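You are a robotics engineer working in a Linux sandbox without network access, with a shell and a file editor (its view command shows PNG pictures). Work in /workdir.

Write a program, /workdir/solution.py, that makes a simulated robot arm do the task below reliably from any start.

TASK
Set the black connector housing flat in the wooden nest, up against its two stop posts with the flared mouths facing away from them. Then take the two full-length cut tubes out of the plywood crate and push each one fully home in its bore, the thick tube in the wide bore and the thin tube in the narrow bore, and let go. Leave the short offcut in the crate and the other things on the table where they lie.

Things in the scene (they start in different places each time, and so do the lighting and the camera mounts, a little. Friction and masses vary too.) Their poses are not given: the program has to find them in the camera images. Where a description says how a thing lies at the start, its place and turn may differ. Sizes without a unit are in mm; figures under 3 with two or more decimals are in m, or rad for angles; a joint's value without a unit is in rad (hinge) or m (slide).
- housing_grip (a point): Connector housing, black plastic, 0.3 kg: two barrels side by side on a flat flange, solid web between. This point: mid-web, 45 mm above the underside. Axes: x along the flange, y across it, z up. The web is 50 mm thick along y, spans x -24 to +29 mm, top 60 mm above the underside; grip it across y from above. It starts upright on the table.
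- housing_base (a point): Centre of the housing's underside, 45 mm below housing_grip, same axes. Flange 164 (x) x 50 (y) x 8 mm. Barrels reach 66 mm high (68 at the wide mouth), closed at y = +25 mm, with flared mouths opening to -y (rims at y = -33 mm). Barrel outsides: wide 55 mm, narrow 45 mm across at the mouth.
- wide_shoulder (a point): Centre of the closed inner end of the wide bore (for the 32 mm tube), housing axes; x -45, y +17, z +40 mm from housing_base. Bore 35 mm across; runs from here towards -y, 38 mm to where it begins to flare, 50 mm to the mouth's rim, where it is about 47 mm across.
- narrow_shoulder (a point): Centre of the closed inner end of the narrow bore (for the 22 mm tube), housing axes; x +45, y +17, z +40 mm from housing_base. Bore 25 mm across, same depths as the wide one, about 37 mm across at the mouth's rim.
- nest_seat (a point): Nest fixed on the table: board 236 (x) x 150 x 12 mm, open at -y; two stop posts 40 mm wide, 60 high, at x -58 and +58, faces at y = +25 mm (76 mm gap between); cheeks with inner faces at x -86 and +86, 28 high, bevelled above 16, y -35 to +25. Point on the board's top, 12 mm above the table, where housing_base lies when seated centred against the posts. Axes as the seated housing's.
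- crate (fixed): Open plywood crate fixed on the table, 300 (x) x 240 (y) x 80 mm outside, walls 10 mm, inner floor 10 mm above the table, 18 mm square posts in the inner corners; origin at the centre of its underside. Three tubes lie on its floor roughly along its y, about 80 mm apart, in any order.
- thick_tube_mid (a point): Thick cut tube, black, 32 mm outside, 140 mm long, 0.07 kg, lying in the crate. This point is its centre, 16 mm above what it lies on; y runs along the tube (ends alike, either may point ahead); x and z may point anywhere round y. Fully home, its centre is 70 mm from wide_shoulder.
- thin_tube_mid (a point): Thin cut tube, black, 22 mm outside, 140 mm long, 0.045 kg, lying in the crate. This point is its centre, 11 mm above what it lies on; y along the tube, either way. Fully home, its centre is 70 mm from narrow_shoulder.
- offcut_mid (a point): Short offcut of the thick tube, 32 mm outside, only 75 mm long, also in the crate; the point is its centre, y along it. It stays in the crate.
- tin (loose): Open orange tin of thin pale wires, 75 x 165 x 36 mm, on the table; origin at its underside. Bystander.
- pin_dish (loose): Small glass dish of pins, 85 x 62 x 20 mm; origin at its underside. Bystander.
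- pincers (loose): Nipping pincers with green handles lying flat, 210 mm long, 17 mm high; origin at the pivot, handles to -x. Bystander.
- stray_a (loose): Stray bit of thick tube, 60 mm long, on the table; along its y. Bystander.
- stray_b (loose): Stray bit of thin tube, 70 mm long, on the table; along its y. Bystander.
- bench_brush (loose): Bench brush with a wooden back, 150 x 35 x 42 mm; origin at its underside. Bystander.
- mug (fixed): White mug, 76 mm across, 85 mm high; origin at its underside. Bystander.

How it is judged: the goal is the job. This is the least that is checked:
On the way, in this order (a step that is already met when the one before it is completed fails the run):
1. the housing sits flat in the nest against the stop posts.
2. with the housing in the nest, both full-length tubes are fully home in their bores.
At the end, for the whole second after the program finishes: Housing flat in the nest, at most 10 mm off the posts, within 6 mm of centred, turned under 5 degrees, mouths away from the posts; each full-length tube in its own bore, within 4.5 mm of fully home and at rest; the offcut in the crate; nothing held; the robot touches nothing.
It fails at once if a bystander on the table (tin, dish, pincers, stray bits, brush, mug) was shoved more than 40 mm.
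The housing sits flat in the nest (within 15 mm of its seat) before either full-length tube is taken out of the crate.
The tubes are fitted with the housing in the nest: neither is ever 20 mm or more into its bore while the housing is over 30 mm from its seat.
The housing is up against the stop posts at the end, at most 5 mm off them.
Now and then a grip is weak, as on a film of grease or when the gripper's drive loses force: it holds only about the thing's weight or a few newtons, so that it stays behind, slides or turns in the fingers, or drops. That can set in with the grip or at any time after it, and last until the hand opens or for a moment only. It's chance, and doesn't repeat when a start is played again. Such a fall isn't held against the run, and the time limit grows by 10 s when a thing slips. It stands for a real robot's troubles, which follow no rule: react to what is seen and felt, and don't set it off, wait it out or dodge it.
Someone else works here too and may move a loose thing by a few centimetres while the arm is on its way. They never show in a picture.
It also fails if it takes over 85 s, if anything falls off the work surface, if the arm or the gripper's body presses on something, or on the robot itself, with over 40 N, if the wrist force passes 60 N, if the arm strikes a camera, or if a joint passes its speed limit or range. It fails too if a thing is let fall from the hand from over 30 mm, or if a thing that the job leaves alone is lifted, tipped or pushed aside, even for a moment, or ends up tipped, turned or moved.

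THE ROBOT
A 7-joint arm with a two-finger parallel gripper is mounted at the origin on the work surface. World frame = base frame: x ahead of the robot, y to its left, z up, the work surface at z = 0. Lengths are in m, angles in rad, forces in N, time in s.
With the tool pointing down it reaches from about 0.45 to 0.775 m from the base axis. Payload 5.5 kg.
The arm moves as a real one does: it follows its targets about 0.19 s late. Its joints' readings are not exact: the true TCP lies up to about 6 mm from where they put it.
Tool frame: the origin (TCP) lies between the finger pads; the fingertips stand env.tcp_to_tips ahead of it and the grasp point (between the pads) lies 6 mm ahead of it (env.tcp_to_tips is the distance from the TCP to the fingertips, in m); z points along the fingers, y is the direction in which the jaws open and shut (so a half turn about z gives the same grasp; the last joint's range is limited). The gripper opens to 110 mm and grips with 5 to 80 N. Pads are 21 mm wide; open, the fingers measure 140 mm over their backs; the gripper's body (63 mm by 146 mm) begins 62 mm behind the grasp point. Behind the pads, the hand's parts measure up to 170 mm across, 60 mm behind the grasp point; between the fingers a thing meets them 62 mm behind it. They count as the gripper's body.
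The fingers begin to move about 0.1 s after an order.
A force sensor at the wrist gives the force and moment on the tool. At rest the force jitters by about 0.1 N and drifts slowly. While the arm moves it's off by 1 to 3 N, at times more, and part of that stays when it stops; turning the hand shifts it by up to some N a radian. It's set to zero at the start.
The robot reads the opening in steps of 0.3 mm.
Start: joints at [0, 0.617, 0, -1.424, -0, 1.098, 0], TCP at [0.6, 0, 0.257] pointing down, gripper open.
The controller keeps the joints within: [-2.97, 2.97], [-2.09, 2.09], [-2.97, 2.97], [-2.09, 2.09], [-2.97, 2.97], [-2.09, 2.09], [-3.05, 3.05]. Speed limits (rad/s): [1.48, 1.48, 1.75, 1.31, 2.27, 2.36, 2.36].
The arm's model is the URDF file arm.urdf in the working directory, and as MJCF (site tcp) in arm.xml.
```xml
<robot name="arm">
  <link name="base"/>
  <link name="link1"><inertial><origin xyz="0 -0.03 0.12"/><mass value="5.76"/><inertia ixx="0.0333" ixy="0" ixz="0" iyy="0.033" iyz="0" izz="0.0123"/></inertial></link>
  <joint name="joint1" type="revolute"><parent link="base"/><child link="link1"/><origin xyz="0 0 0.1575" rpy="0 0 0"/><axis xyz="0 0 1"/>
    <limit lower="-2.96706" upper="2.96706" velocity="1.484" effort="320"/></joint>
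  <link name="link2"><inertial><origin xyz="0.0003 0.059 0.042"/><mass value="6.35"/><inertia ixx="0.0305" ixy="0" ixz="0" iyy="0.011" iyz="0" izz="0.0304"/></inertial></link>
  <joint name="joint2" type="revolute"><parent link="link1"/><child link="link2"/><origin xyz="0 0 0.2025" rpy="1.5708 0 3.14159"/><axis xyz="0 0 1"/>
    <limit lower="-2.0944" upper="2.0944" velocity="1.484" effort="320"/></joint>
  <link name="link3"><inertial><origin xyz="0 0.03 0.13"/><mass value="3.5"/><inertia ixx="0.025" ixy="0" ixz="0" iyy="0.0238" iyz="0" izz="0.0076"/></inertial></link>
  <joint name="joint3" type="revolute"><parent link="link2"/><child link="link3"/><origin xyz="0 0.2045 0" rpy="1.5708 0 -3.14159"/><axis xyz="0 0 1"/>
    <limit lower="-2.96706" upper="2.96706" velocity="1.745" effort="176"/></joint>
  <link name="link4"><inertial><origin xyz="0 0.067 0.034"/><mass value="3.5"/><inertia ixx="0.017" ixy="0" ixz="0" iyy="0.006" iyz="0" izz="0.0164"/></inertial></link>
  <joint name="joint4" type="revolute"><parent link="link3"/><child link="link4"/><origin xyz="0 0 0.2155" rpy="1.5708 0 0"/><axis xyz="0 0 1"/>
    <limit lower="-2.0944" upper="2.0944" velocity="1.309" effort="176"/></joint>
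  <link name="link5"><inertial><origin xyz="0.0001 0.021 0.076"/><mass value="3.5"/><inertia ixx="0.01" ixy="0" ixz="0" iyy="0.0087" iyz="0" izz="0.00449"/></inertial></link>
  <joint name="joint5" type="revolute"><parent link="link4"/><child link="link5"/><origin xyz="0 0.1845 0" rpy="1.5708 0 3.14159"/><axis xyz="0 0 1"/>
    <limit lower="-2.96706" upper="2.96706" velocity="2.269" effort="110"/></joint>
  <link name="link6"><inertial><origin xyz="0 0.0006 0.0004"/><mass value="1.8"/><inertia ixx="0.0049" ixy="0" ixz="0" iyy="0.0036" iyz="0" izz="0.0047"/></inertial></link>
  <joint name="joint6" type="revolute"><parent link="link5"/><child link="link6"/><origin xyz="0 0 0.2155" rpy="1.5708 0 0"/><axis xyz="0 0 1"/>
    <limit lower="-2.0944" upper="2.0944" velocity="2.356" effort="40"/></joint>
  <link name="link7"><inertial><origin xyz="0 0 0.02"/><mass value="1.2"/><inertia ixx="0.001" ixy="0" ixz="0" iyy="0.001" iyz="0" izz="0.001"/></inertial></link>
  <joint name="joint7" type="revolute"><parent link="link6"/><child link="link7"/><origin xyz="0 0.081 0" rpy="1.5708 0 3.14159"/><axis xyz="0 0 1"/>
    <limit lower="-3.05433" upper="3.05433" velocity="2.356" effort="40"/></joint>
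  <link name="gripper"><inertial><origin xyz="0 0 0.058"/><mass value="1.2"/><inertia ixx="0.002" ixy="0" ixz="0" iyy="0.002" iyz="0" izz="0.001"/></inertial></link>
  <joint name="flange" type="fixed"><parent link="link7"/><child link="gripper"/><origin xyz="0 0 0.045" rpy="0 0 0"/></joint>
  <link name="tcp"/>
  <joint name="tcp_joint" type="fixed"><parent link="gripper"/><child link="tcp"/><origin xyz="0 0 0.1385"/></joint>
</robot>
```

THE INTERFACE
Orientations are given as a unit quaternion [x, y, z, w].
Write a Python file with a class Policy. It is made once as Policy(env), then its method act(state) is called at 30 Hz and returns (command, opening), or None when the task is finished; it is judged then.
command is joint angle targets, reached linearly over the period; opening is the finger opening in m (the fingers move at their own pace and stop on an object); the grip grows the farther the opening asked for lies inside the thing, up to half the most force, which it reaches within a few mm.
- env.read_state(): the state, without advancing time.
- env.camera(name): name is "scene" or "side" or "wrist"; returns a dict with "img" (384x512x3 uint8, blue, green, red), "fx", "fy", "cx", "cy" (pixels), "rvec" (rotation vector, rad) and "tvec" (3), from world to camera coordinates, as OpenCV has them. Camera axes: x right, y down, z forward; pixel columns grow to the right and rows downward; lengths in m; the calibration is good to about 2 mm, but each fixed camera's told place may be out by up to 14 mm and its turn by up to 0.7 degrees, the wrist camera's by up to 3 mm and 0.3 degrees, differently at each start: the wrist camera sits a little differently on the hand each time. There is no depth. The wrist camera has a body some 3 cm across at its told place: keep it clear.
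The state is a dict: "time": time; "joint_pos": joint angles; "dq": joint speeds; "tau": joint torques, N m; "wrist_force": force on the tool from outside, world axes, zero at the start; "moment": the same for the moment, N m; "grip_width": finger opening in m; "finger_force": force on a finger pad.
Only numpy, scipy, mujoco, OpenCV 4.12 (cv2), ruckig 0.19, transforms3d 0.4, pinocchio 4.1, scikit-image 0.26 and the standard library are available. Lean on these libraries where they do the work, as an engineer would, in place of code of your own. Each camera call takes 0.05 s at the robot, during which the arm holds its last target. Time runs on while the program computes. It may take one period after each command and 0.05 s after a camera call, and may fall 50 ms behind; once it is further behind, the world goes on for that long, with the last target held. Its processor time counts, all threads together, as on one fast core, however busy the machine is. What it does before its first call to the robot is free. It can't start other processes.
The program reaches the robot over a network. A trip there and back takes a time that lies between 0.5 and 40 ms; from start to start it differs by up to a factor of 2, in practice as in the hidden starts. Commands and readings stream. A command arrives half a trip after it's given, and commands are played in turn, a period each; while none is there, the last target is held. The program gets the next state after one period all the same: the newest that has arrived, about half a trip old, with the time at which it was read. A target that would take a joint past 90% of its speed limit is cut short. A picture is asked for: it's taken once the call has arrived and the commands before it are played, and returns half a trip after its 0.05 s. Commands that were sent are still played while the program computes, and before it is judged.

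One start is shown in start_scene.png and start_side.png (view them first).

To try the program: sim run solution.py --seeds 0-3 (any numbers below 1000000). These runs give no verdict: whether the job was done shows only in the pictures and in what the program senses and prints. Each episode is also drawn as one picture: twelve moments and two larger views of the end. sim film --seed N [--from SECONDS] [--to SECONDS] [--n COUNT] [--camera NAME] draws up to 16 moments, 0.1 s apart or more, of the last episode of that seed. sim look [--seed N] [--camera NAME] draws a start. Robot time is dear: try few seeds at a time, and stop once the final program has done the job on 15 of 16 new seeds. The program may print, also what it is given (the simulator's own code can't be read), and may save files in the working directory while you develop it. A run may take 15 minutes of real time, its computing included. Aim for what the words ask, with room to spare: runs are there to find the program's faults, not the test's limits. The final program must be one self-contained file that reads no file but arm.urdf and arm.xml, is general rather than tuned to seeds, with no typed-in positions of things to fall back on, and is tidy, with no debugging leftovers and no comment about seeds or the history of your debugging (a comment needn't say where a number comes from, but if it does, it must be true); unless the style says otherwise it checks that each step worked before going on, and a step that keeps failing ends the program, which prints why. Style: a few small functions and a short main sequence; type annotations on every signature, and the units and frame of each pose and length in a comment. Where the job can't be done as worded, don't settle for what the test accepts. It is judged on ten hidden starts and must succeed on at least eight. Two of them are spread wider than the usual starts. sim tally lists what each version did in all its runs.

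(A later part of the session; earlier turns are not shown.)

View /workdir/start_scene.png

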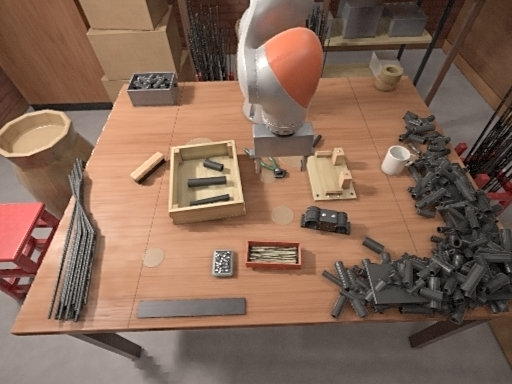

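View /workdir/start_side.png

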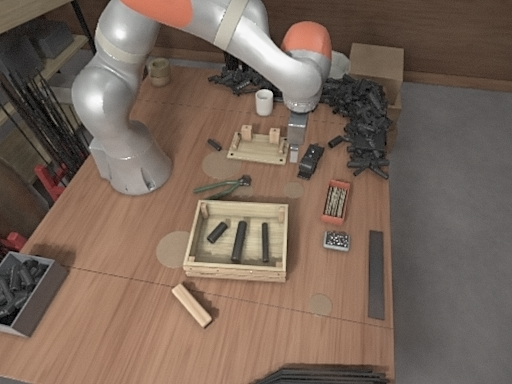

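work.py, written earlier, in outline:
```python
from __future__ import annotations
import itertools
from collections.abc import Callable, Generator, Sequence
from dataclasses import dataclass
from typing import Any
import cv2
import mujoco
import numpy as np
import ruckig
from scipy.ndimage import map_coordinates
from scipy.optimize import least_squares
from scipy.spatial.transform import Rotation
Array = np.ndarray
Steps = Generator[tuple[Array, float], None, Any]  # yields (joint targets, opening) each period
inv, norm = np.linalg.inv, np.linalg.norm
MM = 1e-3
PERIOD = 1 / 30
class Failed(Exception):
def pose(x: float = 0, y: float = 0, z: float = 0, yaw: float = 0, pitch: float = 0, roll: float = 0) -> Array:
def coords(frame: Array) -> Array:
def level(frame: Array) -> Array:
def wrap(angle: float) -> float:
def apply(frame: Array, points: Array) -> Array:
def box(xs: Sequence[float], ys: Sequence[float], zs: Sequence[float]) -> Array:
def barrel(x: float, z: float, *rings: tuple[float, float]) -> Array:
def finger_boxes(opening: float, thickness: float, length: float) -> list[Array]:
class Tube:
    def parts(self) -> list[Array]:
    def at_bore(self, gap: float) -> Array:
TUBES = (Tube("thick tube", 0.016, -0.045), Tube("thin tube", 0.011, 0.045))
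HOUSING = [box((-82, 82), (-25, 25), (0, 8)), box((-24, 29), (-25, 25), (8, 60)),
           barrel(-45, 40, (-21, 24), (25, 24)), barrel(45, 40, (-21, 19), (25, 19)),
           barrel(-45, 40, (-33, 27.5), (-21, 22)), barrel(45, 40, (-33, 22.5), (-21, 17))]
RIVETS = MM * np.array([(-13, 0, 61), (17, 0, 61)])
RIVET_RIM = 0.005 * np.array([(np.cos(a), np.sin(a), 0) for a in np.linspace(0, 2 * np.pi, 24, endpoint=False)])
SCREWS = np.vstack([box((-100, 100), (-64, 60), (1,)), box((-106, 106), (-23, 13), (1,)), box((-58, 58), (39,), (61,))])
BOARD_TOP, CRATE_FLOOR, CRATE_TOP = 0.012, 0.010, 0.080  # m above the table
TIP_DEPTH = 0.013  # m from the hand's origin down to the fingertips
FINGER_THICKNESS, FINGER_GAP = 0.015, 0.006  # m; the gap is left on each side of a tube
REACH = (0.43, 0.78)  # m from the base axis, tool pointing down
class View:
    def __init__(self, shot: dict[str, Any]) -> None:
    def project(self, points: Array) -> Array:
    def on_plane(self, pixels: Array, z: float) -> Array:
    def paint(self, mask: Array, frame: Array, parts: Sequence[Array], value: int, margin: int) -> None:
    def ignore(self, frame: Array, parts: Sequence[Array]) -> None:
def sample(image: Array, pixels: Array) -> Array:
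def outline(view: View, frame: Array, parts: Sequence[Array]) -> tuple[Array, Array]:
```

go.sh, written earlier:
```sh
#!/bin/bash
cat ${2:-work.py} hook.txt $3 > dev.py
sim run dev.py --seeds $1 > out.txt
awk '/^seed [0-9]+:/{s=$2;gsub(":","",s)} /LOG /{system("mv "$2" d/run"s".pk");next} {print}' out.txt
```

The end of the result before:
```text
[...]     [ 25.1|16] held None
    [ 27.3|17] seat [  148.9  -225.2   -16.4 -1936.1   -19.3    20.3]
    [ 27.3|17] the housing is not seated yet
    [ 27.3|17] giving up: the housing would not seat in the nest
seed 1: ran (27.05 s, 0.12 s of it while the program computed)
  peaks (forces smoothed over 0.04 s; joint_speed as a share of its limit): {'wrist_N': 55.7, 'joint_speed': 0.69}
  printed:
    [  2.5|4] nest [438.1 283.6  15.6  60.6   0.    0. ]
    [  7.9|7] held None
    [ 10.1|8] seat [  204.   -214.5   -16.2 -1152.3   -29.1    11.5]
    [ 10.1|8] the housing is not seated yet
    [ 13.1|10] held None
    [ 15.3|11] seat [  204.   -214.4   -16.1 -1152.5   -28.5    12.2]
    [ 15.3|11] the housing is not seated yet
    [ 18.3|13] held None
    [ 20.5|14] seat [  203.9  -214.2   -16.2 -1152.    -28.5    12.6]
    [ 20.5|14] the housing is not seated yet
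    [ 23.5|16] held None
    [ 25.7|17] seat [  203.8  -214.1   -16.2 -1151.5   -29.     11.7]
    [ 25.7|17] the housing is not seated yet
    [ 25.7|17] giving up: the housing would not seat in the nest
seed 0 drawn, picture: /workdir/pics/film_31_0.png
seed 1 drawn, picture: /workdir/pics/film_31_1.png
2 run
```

```bash
cd /workdir; cat > dv.py <<'E'
from work import *
import pickle,sys
np.set_printoptions(precision=1,suppress=True,linewidth=200)
def load(s): return pickle.load(open(f'd/run{s}.pk','rb'))
def view(L,i):
    d=L['views'][i];v=View(d['shot']);v.camera=d['camera'];v.clear=d['clear'].copy();v.img=d['shot']['img'].copy();return v
def draw(v,T,parts,col=(0,255,0)):
    p,n=outline(v,T,parts)
    for u in v.project(apply(T,p)): v.img[int(round(u[1])),int(round(u[0]))]=col
def sheet(ims,n=4,f='m.png'):
    ims=list(ims);ims+=[ims[0]*0]*(-len(ims)%n)
    cv2.imwrite(f,np.vstack([np.hstack(ims[i:i+n]) for i in range(0,len(ims),n)]))
def trace(s,a,b):
    T=np.array(load(s)['trace'])
    for r in T[(T[:,0]>a)&(T[:,0]<b)]: print(f'{r[0]:.2f}',r[1:4]*1000,(r[4:7]-r[1:4])*1000,r[7:10],f'{r[10]*1000:.1f} {r[11]:.1f}')
if __name__=='__main__':
    L=load(sys.argv[1]);ims=[]
    for i in (range(len(L['views'])) if len(sys.argv)<3 else range(int(sys.argv[2]),min(len(L['views']),int(sys.argv[3])))):
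        v=view(L,i);cv2.putText(v.img,f"{i} t={L['views'][i]['t']:.1f}",(5,20),0,.6,(255,255,255),2);ims.append(v.img)
    sheet(ims)
E
python -c "
from dv import *
sheet([view(load(s),i).img for s in (0,1) for i in (4,5,6,7)]);trace(0,7.3,10.3)"
```

View /workdir/m.png

```text
7.33 [556.6  91.5  79.9] [ 0.2  0.  -1.2] [ 3.5 -6.9 -1.2] 68.0 0.0
7.36 [556.6  91.5  79.4] [ 0.2  0.  -1.7] [ 3.3 -7.1 -0.5] 68.0 0.0
7.39 [556.6  91.5  79.1] [ 0.1  0.  -3.4] [ 3.1 -7.   0.3] 68.0 0.0
7.42 [556.7  91.5  78.9] [ 0.   0.  -5.6] [ 2.9 -6.9  0.4] 68.0 0.0
7.46 [556.7  91.5  78.5] [-0.   0.  -7.8] [ 3.1 -6.7  1.2] 68.0 0.0
7.49 [556.8  91.5  77.5] [-0.1 -0.  -9.5] [ 3.2 -6.7  1.8] 68.0 0.0
7.53 [556.8  91.5  75.9] [ -0.1  -0.  -10.6] [ 3.5 -6.6  1.1] 68.0 0.0
7.56 [556.9  91.5  73.8] [ -0.1  -0.  -11.1] [ 3.6 -6.6  0.4] 68.0 0.0
7.59 [556.8  91.5  71.4] [ -0.1  -0.  -11.4] [ 3.3 -7.  -0. ] 68.0 0.0
7.62 [556.8  91.5  68.8] [ -0.1  -0.  -11.4] [ 2.9 -6.8 -0.7] 68.0 0.0
7.66 [556.8  91.5  66.1] [ -0.1  -0.  -11.5] [ 2.8 -7.2 -0. ] 68.0 0.0
7.69 [556.8  91.5  63.5] [ -0.   -0.  -11.5] [ 2.7 -6.7  0.3] 68.0 0.0
7.72 [556.8  91.5  60.8] [ -0.   -0.  -11.5] [ 2.6 -6.5 -0.5] 68.0 0.0
7.76 [556.7  91.5  58.1] [ -0.    0.  -11.4] [ 2.9 -6.6  0.5] 68.0 0.0
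7.79 [556.7  91.5  55.4] [ -0.   -0.  -11.4] [ 3.3 -6.5  0.2] 68.0 0.0
7.83 [556.7  91.5  52.8] [ -0.   0. -11.] [ 3.4 -6.5 -0.3] 68.0 0.0
7.86 [556.7  91.5  50.1] [-0.   0.  -9.9] [ 3.7 -6.9  0.8] 68.0 0.0
7.89 [556.7  91.5  47.4] [ 0.   0.  -8.1] [ 3.7 -6.4  0.2] 68.0 0.0
7.92 [556.7  91.5  44.9] [ 0.   0.  -5.8] [ 3.1 -6.   0.1] 68.0 0.0
7.96 [556.7  91.5  42.7] [ 0.1  0.  -3.6] [ 3.  -6.8 -1.2] 68.0 0.0
7.99 [556.6  91.5  41. ] [ 0.1  0.  -1.9] [ 2.5 -7.4 -1.5] 68.0 0.0
8.03 [556.6  91.5  39.9] [ 0.1  0.  -0.8] [ 3.1 -6.9 -1.5] 68.0 0.0
8.06 [556.6  91.5  39.4] [ 0.2  0.  -0.3] [ 3.3 -6.8 -0.9] 68.0 0.0
8.09 [556.6  91.5  39.2] [ 0.1  0.  -0.1] [ 3.2 -6.7 -0.2] 68.0 0.0
8.12 [556.7  91.5  39.1] [0.1 0.  0. ] [ 3.2 -6.8 -0. ] 64.9 0.0
8.16 [556.7  91.5  39.1] [0. 0. 0.] [ 3.3 -6.9  0. ] 56.6 0.0
8.19 [556.6  91.5  39.1] [ 0.1 -0.   0. ] [ 3.  -6.4  2.1] 50.0 39.9
8.22 [556.7  91.5  39.1] [ 0. -0.  0.] [ 2.4 -6.8  0.8] 50.0 39.9
8.26 [556.7  91.5  39.1] [ 0. -0.  0.] [ 2.8 -6.8  0.7] 50.0 39.9
8.29 [556.7  91.5  39.1] [ 0. -0.  0.] [ 2.6 -6.8  0.3] 50.0 39.9
8.32 [556.7  91.5  39.1] [0. 0. 0.] [ 2.6 -7.   0.3] 50.0 39.9
8.36 [556.7  91.5  39.1] [ 0. -0.  0.] [ 2.6 -6.9  0.2] 50.0 39.9
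8.39 [556.7  91.5  39.1] [ 0. -0.  0.] [ 2.6 -7.   0.2] 50.0 39.9
8.43 [556.7  91.5  39.1] [0. 0. 0.] [ 2.7 -6.9  0.1] 50.0 39.9
8.46 [556.7  91.5  39.1] [ 0. -0.  0.] [ 2.7 -6.8  0.2] 50.0 39.9
8.49 [556.7  91.5  39.1] [0. 0. 0.] [ 2.7 -6.9  0. ] 50.0 39.9
8.53 [556.7  91.5  39.1] [ 0.1 -0.   0.1] [ 2.5 -6.9  0.2] 50.0 39.9
8.56 [556.7  91.5  39.1] [0.  0.  0.5] [ 2.7 -6.8  0.2] 50.0 39.9
8.59 [556.7  91.5  39.1] [ 0.  -0.   1.5] [ 2.6 -6.8  0. ] 50.0 39.9
8.62 [556.7  91.5  39.1] [ 0.1 -0.   3.4] [ 3.2 -7.  -2. ] 50.0 39.9
8.66 [556.6  91.5  39.2] [0.1 0.  5.7] [ 3.3 -7.2 -4.7] 50.0 39.9
8.69 [556.6  91.5  39.6] [0.1 0.  7.9] [ 3.1 -7.  -5. ] 50.0 39.9
8.72 [556.5  91.5  40.6] [0.2 0.  9.5] [ 3.7 -6.9 -4.9] 50.0 39.9
8.76 [556.5  91.5  42.2] [ 0.3  0.  10. ] [ 4.1 -6.6 -5. ] 50.0 39.9
8.79 [556.5  91.5  44.3] [0.3 0.  9.1] [ 3.8 -6.9 -4.5] 50.0 39.9
8.82 [556.5  91.5  46.7] [0.2 0.  7.3] [ 3.1 -6.7 -4.8] 50.0 39.9
8.86 [556.6  91.5  49.1] [0.1 0.  5. ] [ 2.7 -7.  -3.8] 50.0 39.9
8.89 [556.7  91.5  51.1] [0.1 0.  3. ] [ 3.  -7.5 -2.3] 50.0 39.9
8.93 [556.7  91.5  52.6] [ 0.  -0.   1.5] [ 2.9 -7.2 -1.7] 50.0 39.9
8.96 [556.8  91.5  53.4] [-0.  -0.   0.7] [ 3.2 -7.4 -2.6] 50.0 39.9
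8.99 [556.8  91.5  53.8] [-0.  -0.   0.3] [ 3.1 -7.3 -2.8] 50.0 39.9
9.03 [556.7  91.5  54. ] [0.  0.  0.1] [ 3.1 -7.2 -3.3] 50.0 39.9
9.06 [556.7  91.5  54. ] [ 0.  -0.   0.1] [ 2.9 -7.1 -3.7] 50.0 39.9
9.09 [556.6  91.5  54. ] [0.1 0.  0.1] [ 2.9 -7.1 -3.6] 50.0 39.9
9.19 [556.6  91.5  54. ] [0.1 0.  0.1] [ 3.  -7.3 -3.6] 50.0 39.9
9.22 [556.6  91.5  54. ] [0.1 0.  0.1] [ 3.  -7.3 -3.8] 50.0 39.9
9.26 [556.6  91.5  54. ] [ 0.1  0.  -0.9] [ 2.9 -7.2 -3.7] 50.0 39.9
9.29 [556.6  91.5  54. ] [ 0.1  0.  -1.9] [ 3.2 -7.2 -3.8] 50.0 39.9
9.32 [556.6  91.5  54. ] [ 0.1  0.  -2.9] [ 2.9 -7.1 -3.2] 50.0 39.9
9.36 [556.7  91.5  53.7] [ 0.   0.  -3.6] [ 3.3 -6.8 -2.7] 50.0 39.9
9.39 [556.7  91.5  53.1] [ 0.  0. -4.] [ 2.8 -7.1 -2.9] 50.0 39.9
9.43 [556.7  91.5  52.2] [ 0.  -0.  -4.1] [ 3.2 -6.9 -3. ] 50.0 39.9
9.46 [556.7  91.5  51.3] [ 0.1  0.  -4.2] [ 3.1 -7.2 -3.4] 50.0 39.9
9.49 [556.6  91.5  50.3] [ 0.1  0.  -4.2] [ 2.8 -7.  -3.5] 50.0 39.9
9.53 [556.6  91.5  49.3] [ 0.1  0.  -4.2] [ 3.3 -6.9 -3.9] 50.0 39.9
9.56 [556.6  91.5  48.3] [ 0.1  0.  -4.2] [ 3.5 -7.  -3.7] 50.0 39.9
9.59 [556.6  91.5  47.3] [ 0.1  0.  -4.2] [ 3.7 -7.2 -3.2] 50.0 39.9
9.62 [556.6  91.5  46.3] [ 0.1  0.  -4.2] [ 3.9 -7.  -3.3] 50.0 39.9
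9.66 [556.6  91.5  45.3] [ 0.1  0.  -4.2] [ 3.5 -7.5 -3.3] 50.0 39.9
9.69 [556.6  91.5  44.3] [ 0.1  0.  -4.2] [ 3.5 -7.1 -3.6] 50.0 39.9
9.72 [556.6  91.5  43.3] [ 0.1  0.  -4.2] [ 3.  -7.1 -4. ] 50.0 39.9
9.76 [556.6  91.5  42.3] [ 0.1  0.  -4.2] [ 3.4 -7.1 -3.5] 50.0 39.9
9.79 [556.6  91.5  41.3] [ 0.1  0.  -4.2] [ 2.9 -6.8 -3.5] 50.0 39.9
9.82 [556.6  91.5  40.3] [ 0.1  0.  -4.2] [ 3.6 -7.  -3.6] 50.0 39.9
9.86 [556.6  91.5  39.3] [ 0.1  0.  -4.2] [ 2.8 -7.1 -3.5] 50.0 39.9
9.89 [556.6  91.5  38.7] [0. 0. 0.] [-13.1  -8.3  54.4] 50.0 40.0
9.93 [556.6  91.6  38.1] [-0.  -0.1  0.6] [-14.3  -7.6  53.8] 50.0 40.0
9.96 [556.7  91.7  37.3] [-0.1 -0.2  1.3] [-13.4  -6.8  53.3] 50.0 39.9
9.99 [556.7  91.7  37. ] [-0.1 -0.2  1.7] [-12.8  -7.2  52.4] 50.0 40.0
10.03 [556.7  91.7  37.1] [-0.1 -0.2  1.5] [-5.2 -6.  20.6] 50.0 39.9
10.06 [556.7  91.7  37.3] [-0.1 -0.2  1.4] [ 3.5 -5.7 -2.3] 50.0 39.9
10.09 [556.6  91.6  37.4] [-0.1 -0.1  1.3] [ 3.3 -7.1 -3.7] 50.0 39.9
10.12 [556.6  91.5  37.6] [ 0.  -0.   1.1] [ 3.2 -6.8 -3.9] 50.0 39.9
10.16 [556.6  91.5  37.8] [0.  0.  0.8] [ 3.1 -6.7  0.1] 52.8 0.0
10.19 [556.6  91.5  38.1] [-0.  -0.   0.6] [ 3.4 -6.6  0.3] 60.7 0.0
10.22 [556.6  91.5  38.3] [-0.   0.   0.4] [ 3.  -6.8  0.2] 65.2 0.0
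10.26 [556.6  91.5  38.4] [-0.  -0.   0.3] [ 3.  -6.9 -0. ] 67.6 0.0
10.29 [556.6  91.5  38.5] [-0.   0.   0.2] [ 3.3 -7.3  0. ] 69.0 0.0
```

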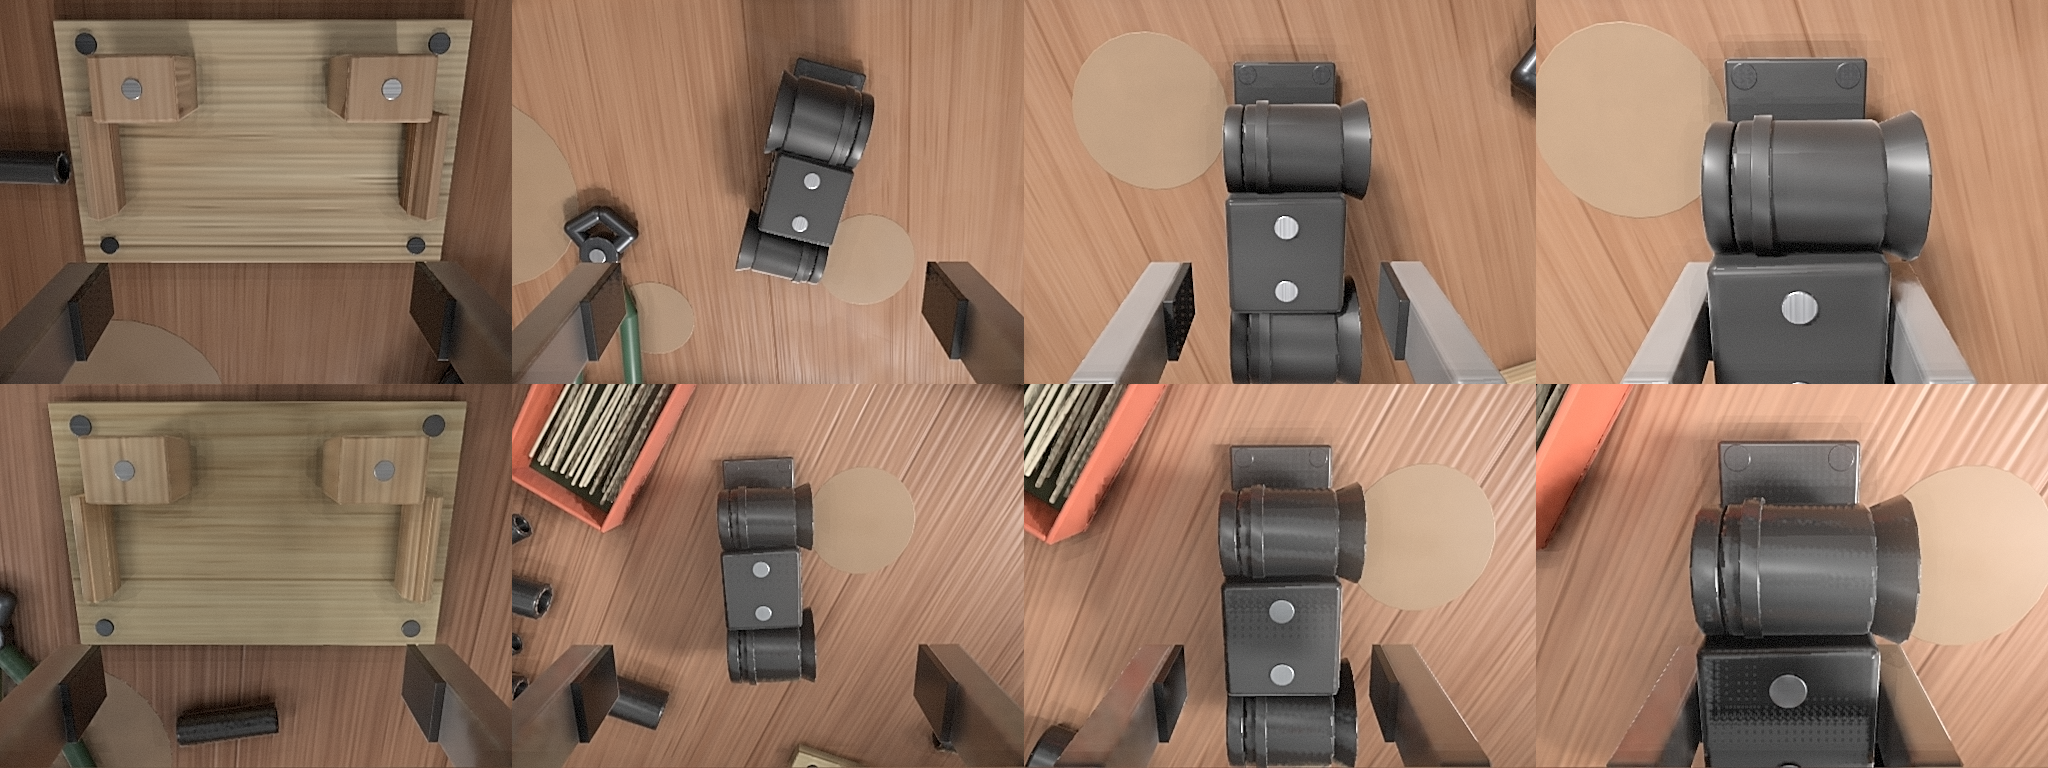

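```bash
cd /workdir; cat > cal.txt <<'E'
def job(robot):
    robot.calibrate()
    views = [View(robot.env.camera(name)) for name in ("scene", "side")]
    crate, nest = survey(views)
    blacks = find_rectangles([(view, view.dark) for view in views], 0.04, nest[:2, 3] / 2 + crate[:2, 3] / 2, 0.45,(0.150, 0.060), 3, crate)
    nest = yield from find_nest(robot, nest)
    for yaw,z,dx in ((1.57,.3,0),(0,.3,0),(0,.2,.03),(-1,.2,0),(-1.57,.15,-.03),(-1.57,.3,0)):
        n=see_nest((yield from robot.look_from(nest@pose(yaw=yaw)@pose(dx),z)));print('nest',None if n is None else coords(n)*1000)
    robot.opening=0
    yield from robot.move(nest@pose(0,-.03,.12));yield from robot.move(nest@pose(0,-.03,.013+.004),.1)
    yield from robot.press(DOWN,.015,.002,2);print('board z',robot.hand[2,3]*1000-13,nest[2,3]*1000)
    yield from robot.rise(.15);robot.opening=.07
    h=yield from find_housing(robot,[blacks[0][0]])
    for yaw,z in ((0,.1),(0,.2),(1.57,.11),(1.57,.2),(-1.57,.11),(3.14,.1),(0,.1)):
        n=see_housing((yield from robot.look_from(h@pose(yaw=yaw),z)));print('hous',None if n is None else coords(n)*1000)
    yield from robot.move(level(n@WEB_GRIP),.1)
    for d in (0,.5,1,1.5,2,3,4):
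        yield from robot.open_to(.05-d*MM);print(d,robot.state['finger_force'],robot.state['grip_width'])
    yield from robot.open_to(.07);yield from robot.rise(.125);robot.opening=0
    yield from robot.move(level(n@pose(.002,0,.06+.013+.009)),.1)
    yield from robot.press(DOWN,.015,.002,2);print('housing z',robot.hand[2,3]*1000-13-60,n[2,3]*1000)
    yield from robot.rise(.15);robot.opening=.11
    for tube in TUBES:
        t=yield from find_tube(robot,tube,[crate @ pose(z=CRATE_FLOOR - CRATE_TOP)]);print(tube.name,coords(t)*1000)
        robot.opening=2*tube.radius+.012
        for z in (.125,.075):
            v=yield from robot.look_from(handy(t@QUARTER,robot.joints[6]),z)
            n=see_lying_tube(v,tube,t[:3,3]+DOWN*tube.radius,.14);print(None if n is None else coords(n)*1000)
        yield from robot.rise(.125);robot.opening=.11
    robot.opening=.036
    g=level(handy(n@QUARTER,robot.joints[6]))
    yield from robot.move(pose(z=.1)@g);yield from robot.move(pose(z=.002+.007)@g,.08)
    yield from robot.press(DOWN,.015,.002,2);print('floor z',robot.hand[2,3]*1000-13,n[2,3]*1000-11)
    yield from robot.rise(.125)
E
./go.sh 4-5 work.py cal.txt; python dv.py 4
```

View /workdir/m.png

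```text
seed 4: ran (45.48 s, 0.5 s of it while the program computed)
  peaks (forces smoothed over 0.04 s; joint_speed as a share of its limit): {'wrist_N': 6.44, 'joint_speed': 0.7}
  printed:
    [  3.6|5] nest [525.4 290.9  15.9  -7.    0.    0. ]
    [  5.3|6] nest [525.6 290.8  16.7  -4.6   0.    0. ]
    [  6.2|7] nest [525.5 290.4  17.4  -3.    0.    0. ]
    [  7.6|8] nest [526.  291.2  15.6  -4.1   0.    0. ]
    [  8.7|9] nest None
    [  9.7|10] nest [526.  291.   15.   -5.4   0.    0. ]
    [ 14.9|10] board z 15.477417496145652 15.563017096542877
    [ 20.1|12] hous [  555.5    86.1    -1.5 -2200.7   -23.7    19.3]
    [ 21.1|13] hous [  556.3    86.6    -0.9 -2198.      3.3    18.1]
    [ 22.8|14] hous [  553.3    87.2    -2.5 -2192.4    -0.2    15.7]
    [ 23.7|15] hous [  554.9    87.5    -0.1 -2193.1    15.1     3.1]
    [ 26.3|16] hous [  555.6    84.8    -4.  -2195.3    -7.5   -10.4]
    [ 28.1|17] hous [  555.2    87.3     0.3 -2195.     38.      6.3]
    [ 30.7|18] hous [  555.4    86.1    -1.5 -2200.8   -23.3    19.2]
    [ 32.1|18] 0 5.27875229716301 0.050025
    [ 32.5|18] 0.5 21.04376345872879 0.050025
    [ 32.9|18] 1 38.13585162162781 0.050025
    [ 33.3|18] 1.5 39.89796817302704 0.050025
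    [ 33.7|18] 2 39.89796280860901 0.050025
    [ 34.1|18] 3 39.89790201187134 0.050025
    [ 34.5|18] 4 39.89790380001068 0.050025
    [ 38.7|18] housing z 3.3885681811633503 -1.4662630967692991
    [ 40.6|19] thick tube [ 444.5 -170.    25.9 2947.9    0.    -4. ]
    [ 41.7|20] [ 444.8 -170.4   20.2 2940.5   -0.     0.9]
    [ 42.5|21] [ 449.7 -144.7   21.6 2941.1   -0.    -5.7]
    [ 44.1|22] giving up: cannot find the thin tube
seed 5: stopped at 48.21 s: the force at the wrist passed 60 N (48.21 s, 0.12 s of it while the program computed)
  peaks (forces smoothed over 0.04 s; joint_speed as a share of its limit): {'wrist_N': 63.48, 'joint_speed': 0.7}
  printed:
    [  3.7|5] nest [584.6 230.3  16.2  43.7   0.    0. ]
    [  5.4|6] nest [585.  229.4  16.   45.9   0.    0. ]
    [  6.3|7] nest [584.7 229.2  18.2  48.5   0.    0. ]
    [  7.7|8] nest [584.7 229.7  15.9  47.9   0.    0. ]
    [  8.7|9] nest [583.7 229.5  16.   52.4   0.    0. ]
    [  9.8|10] nest [584.5 229.5  15.4  46.    0.    0. ]
    [ 15.0|10] board z 15.724175690342072 15.959970000440068
    [ 17.7|12] hous [ 607.    80.7   -1.  -126.7  -37.6   -3.2]
    [ 18.7|13] hous [ 604.8   81.3   -1.7 -130.3   10.7    1.4]
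    [ 20.3|14] hous [ 607.7   79.1   -3.2 -125.8  -23.8   13.3]
    [ 21.3|15] hous [ 606.8   79.9   -0.3 -133.    -3.3  -11.2]
    [ 23.9|16] hous [ 608.    82.3   -3.1 -128.5  -24.3  -11.3]
    [ 27.4|17] hous [ 605.9   80.8   -1.1 -131.8   33.7   -5. ]
    [ 30.0|18] hous [ 606.9   80.7   -0.9 -127.2  -36.6   -3.2]
    [ 31.3|18] 0 0.5355871841311455 0.050025
    [ 31.7|18] 0.5 18.508401811122894 0.050025
    [ 32.1|18] 1 36.99075758457184 0.050025
    [ 32.5|18] 1.5 39.99749958515167 0.049679999999999995
    [ 32.9|18] 2 39.99757647514343 0.049679999999999995
    [ 33.3|18] 3 39.99756038188934 0.049679999999999995
    [ 33.7|18] 4 39.99755144119263 0.049679999999999995
    [ 38.1|18] housing z 3.6869568842305824 -0.937523493497431
    [ 40.1|19] thick tube [ 568.7 -131.9   24.  2976.9    0.   -10.2]
    [ 41.0|20] [ 568.5 -131.9   18.9 2975.5    0.     5.8]
    [ 41.8|21] [ 488.6 -147.    16.8 3000.    -0.   -16.5]
    [ 43.3|22] thin tube [ 379.4  -78.9   22.7 3065.1    0.    -2.3]
    [ 44.6|23] [ 491.2 -136.7   11.7 3009.8    0.     6.8]
    [ 45.4|24] [ 492.1 -124.8   15.3 3012.6    0.     2.7]
seed 4 drawn, picture: /workdir/pics/film_33_4.png
seed 5 drawn, picture: /workdir/pics/film_33_5.png
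2 run
```

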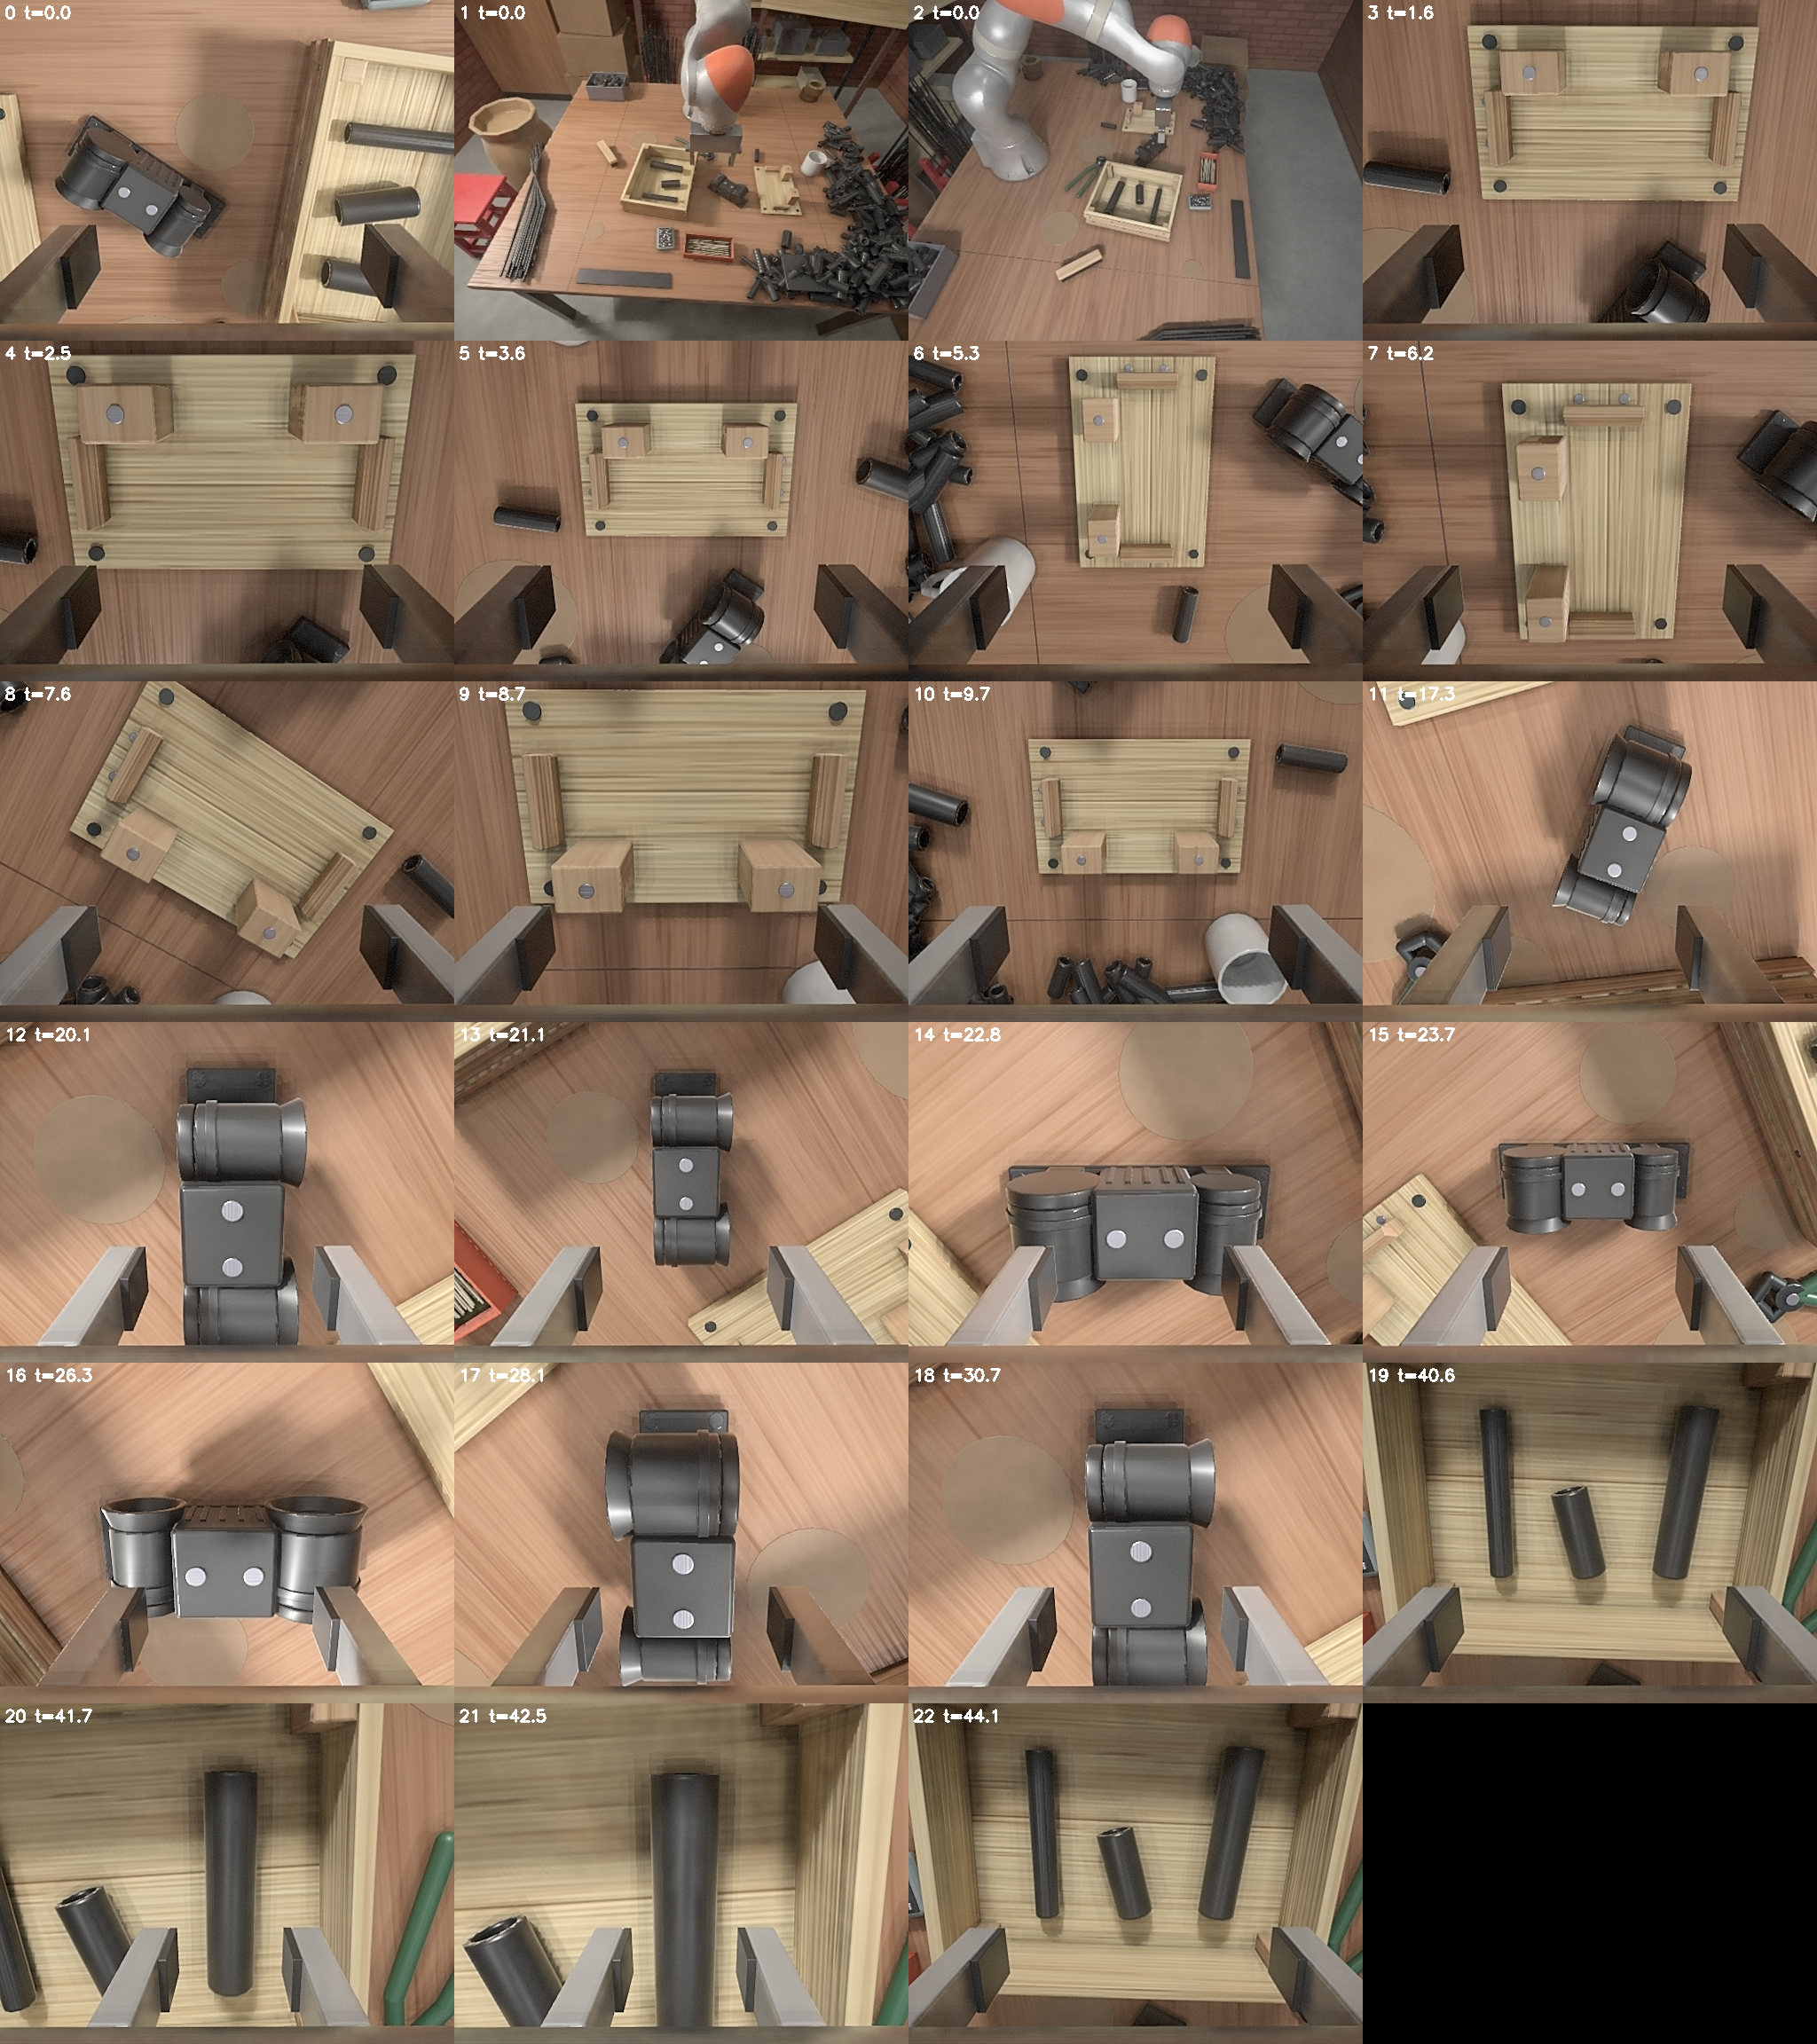

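```bash
cd /workdir; cat > t2.py <<'E'
from dv import *
L=load(4);ims=[]
for i,tb in ((19,0),(20,0),(22,1)):
    v=view(L,i);tube=TUBES[tb]
    for pl,sc in find_rectangles([(v,v.dark)],.01+tube.radius,np.array([.53,-.17]),.2,(.14,2*tube.radius),3):
        f,sh=fit_tube(v,tube,pl@pose(yaw=np.pi/2),(0.005, 0.005, 0.005, 0.05, 1e-5, 0.03));print(i,round(sc,2),coords(pl)*1000,round(sh,2),coords(f)*1000,dark_length(v,f,tube));draw(v,f,tube.parts)
    ims.append(v.img)
    if i==22: ims.append(cv2.cvtColor(np.clip(v.warm*150,0,255).astype(np.uint8),cv2.COLOR_GRAY2BGR))
for i in (12,14):
    v=view(L,i);h=see_housing(v);draw(v,h,HOUSING);draw(v,h,[r+RIVET_RIM for r in RIVETS],(0,0,255));ims.append(v.img)
sheet([cv2.resize(i,None,fx=2,fy=2,interpolation=cv2.INTER_NEAREST) for i in ims],2)
v=view(L,20);print(v.img[150,222:300,2]);print((v.warm[150,222:300]*100).astype(int))
E
python t2.py
```

View /workdir/m.png

```text
19 0.82 [ 444.3 -170.    26.  1396.3    0.     0. ] 0.88 [ 444.4 -170.    25.8 2947.5    0.    -4. ] 0.14
19 0.64 [ 598.6 -181.4   26.  1483.5    0.     0. ] 0.59 [ 595.3 -181.8   24.6 3031.1   -0.     1.4] 0.14
19 0.49 [ 535.7 -147.1   26.  1745.3    0.     0. ] 0.6 [  536.5  -148.9    21.9 -3003.4    -0.      1.2] 0.08600000000000001
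20 0.87 [ 444.3 -170.    26.  1396.3    0.     0. ] 1.0 [ 444.8 -170.4   20.2 2940.5   -0.     0.9] 0.14
20 0.46 [ 432.9 -227.1   26.  1396.3    0.     0. ] 0.64 [ 433.7 -224.4   20.7 2940.5   -0.     5.5] 0.10400000000000001
20 0.44 [ 458.6 -115.7   26.  1309.     0.     0. ] 0.82 [ 456.  -115.3   21.  2940.4   -0.    -6. ] 0.14
22 0.84 [ 601.4 -184.3   21.  1483.5    0.     0. ] 0.6 [ 601.5 -182.1   21.6 3033.6   -0.    -5.7] 0.14
22 0.63 [ 441.4 -164.3   21.  1309.     0.     0. ] 0.5 [ 439.4 -164.5   22.3 2942.7   -0.    -6.6] 0.14
22 0.49 [ 607.1 -127.1   21.  1483.5    0.     0. ] 0.51 [ 607.7 -127.    19.7 3053.6   -0.    -0.1] 0.09
[112 107 103 103 104 100  97 100 139 121  83  80  73  74  70  76  66  73  55  63  61  53  61  58  59  59  66  66  71  71  79  80  89  90  94  92  93  82  82  75  69  74  73  74  76  72  73  69  67
  67  69  62  64  64  61  58  66  55  60  61  61  56  56  63  59  62  77 100 105 106 106 106 100 107 106 106 118 115]
[70 69 68 66 64 62 59 54 47 41 35 30 27 25 23 22 20 18 17 17 15 13 12 11  9  8  7  6  5  5  4  3  3  3  3  3  3  3  3  4  4  4  4  4  4  4  4  4  5  6  7  9 10 11 13 14 15 16 17 17 18 19 21 24 29 35
 43 51 58 63 66 67 67 67 68 68 70 72]
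```

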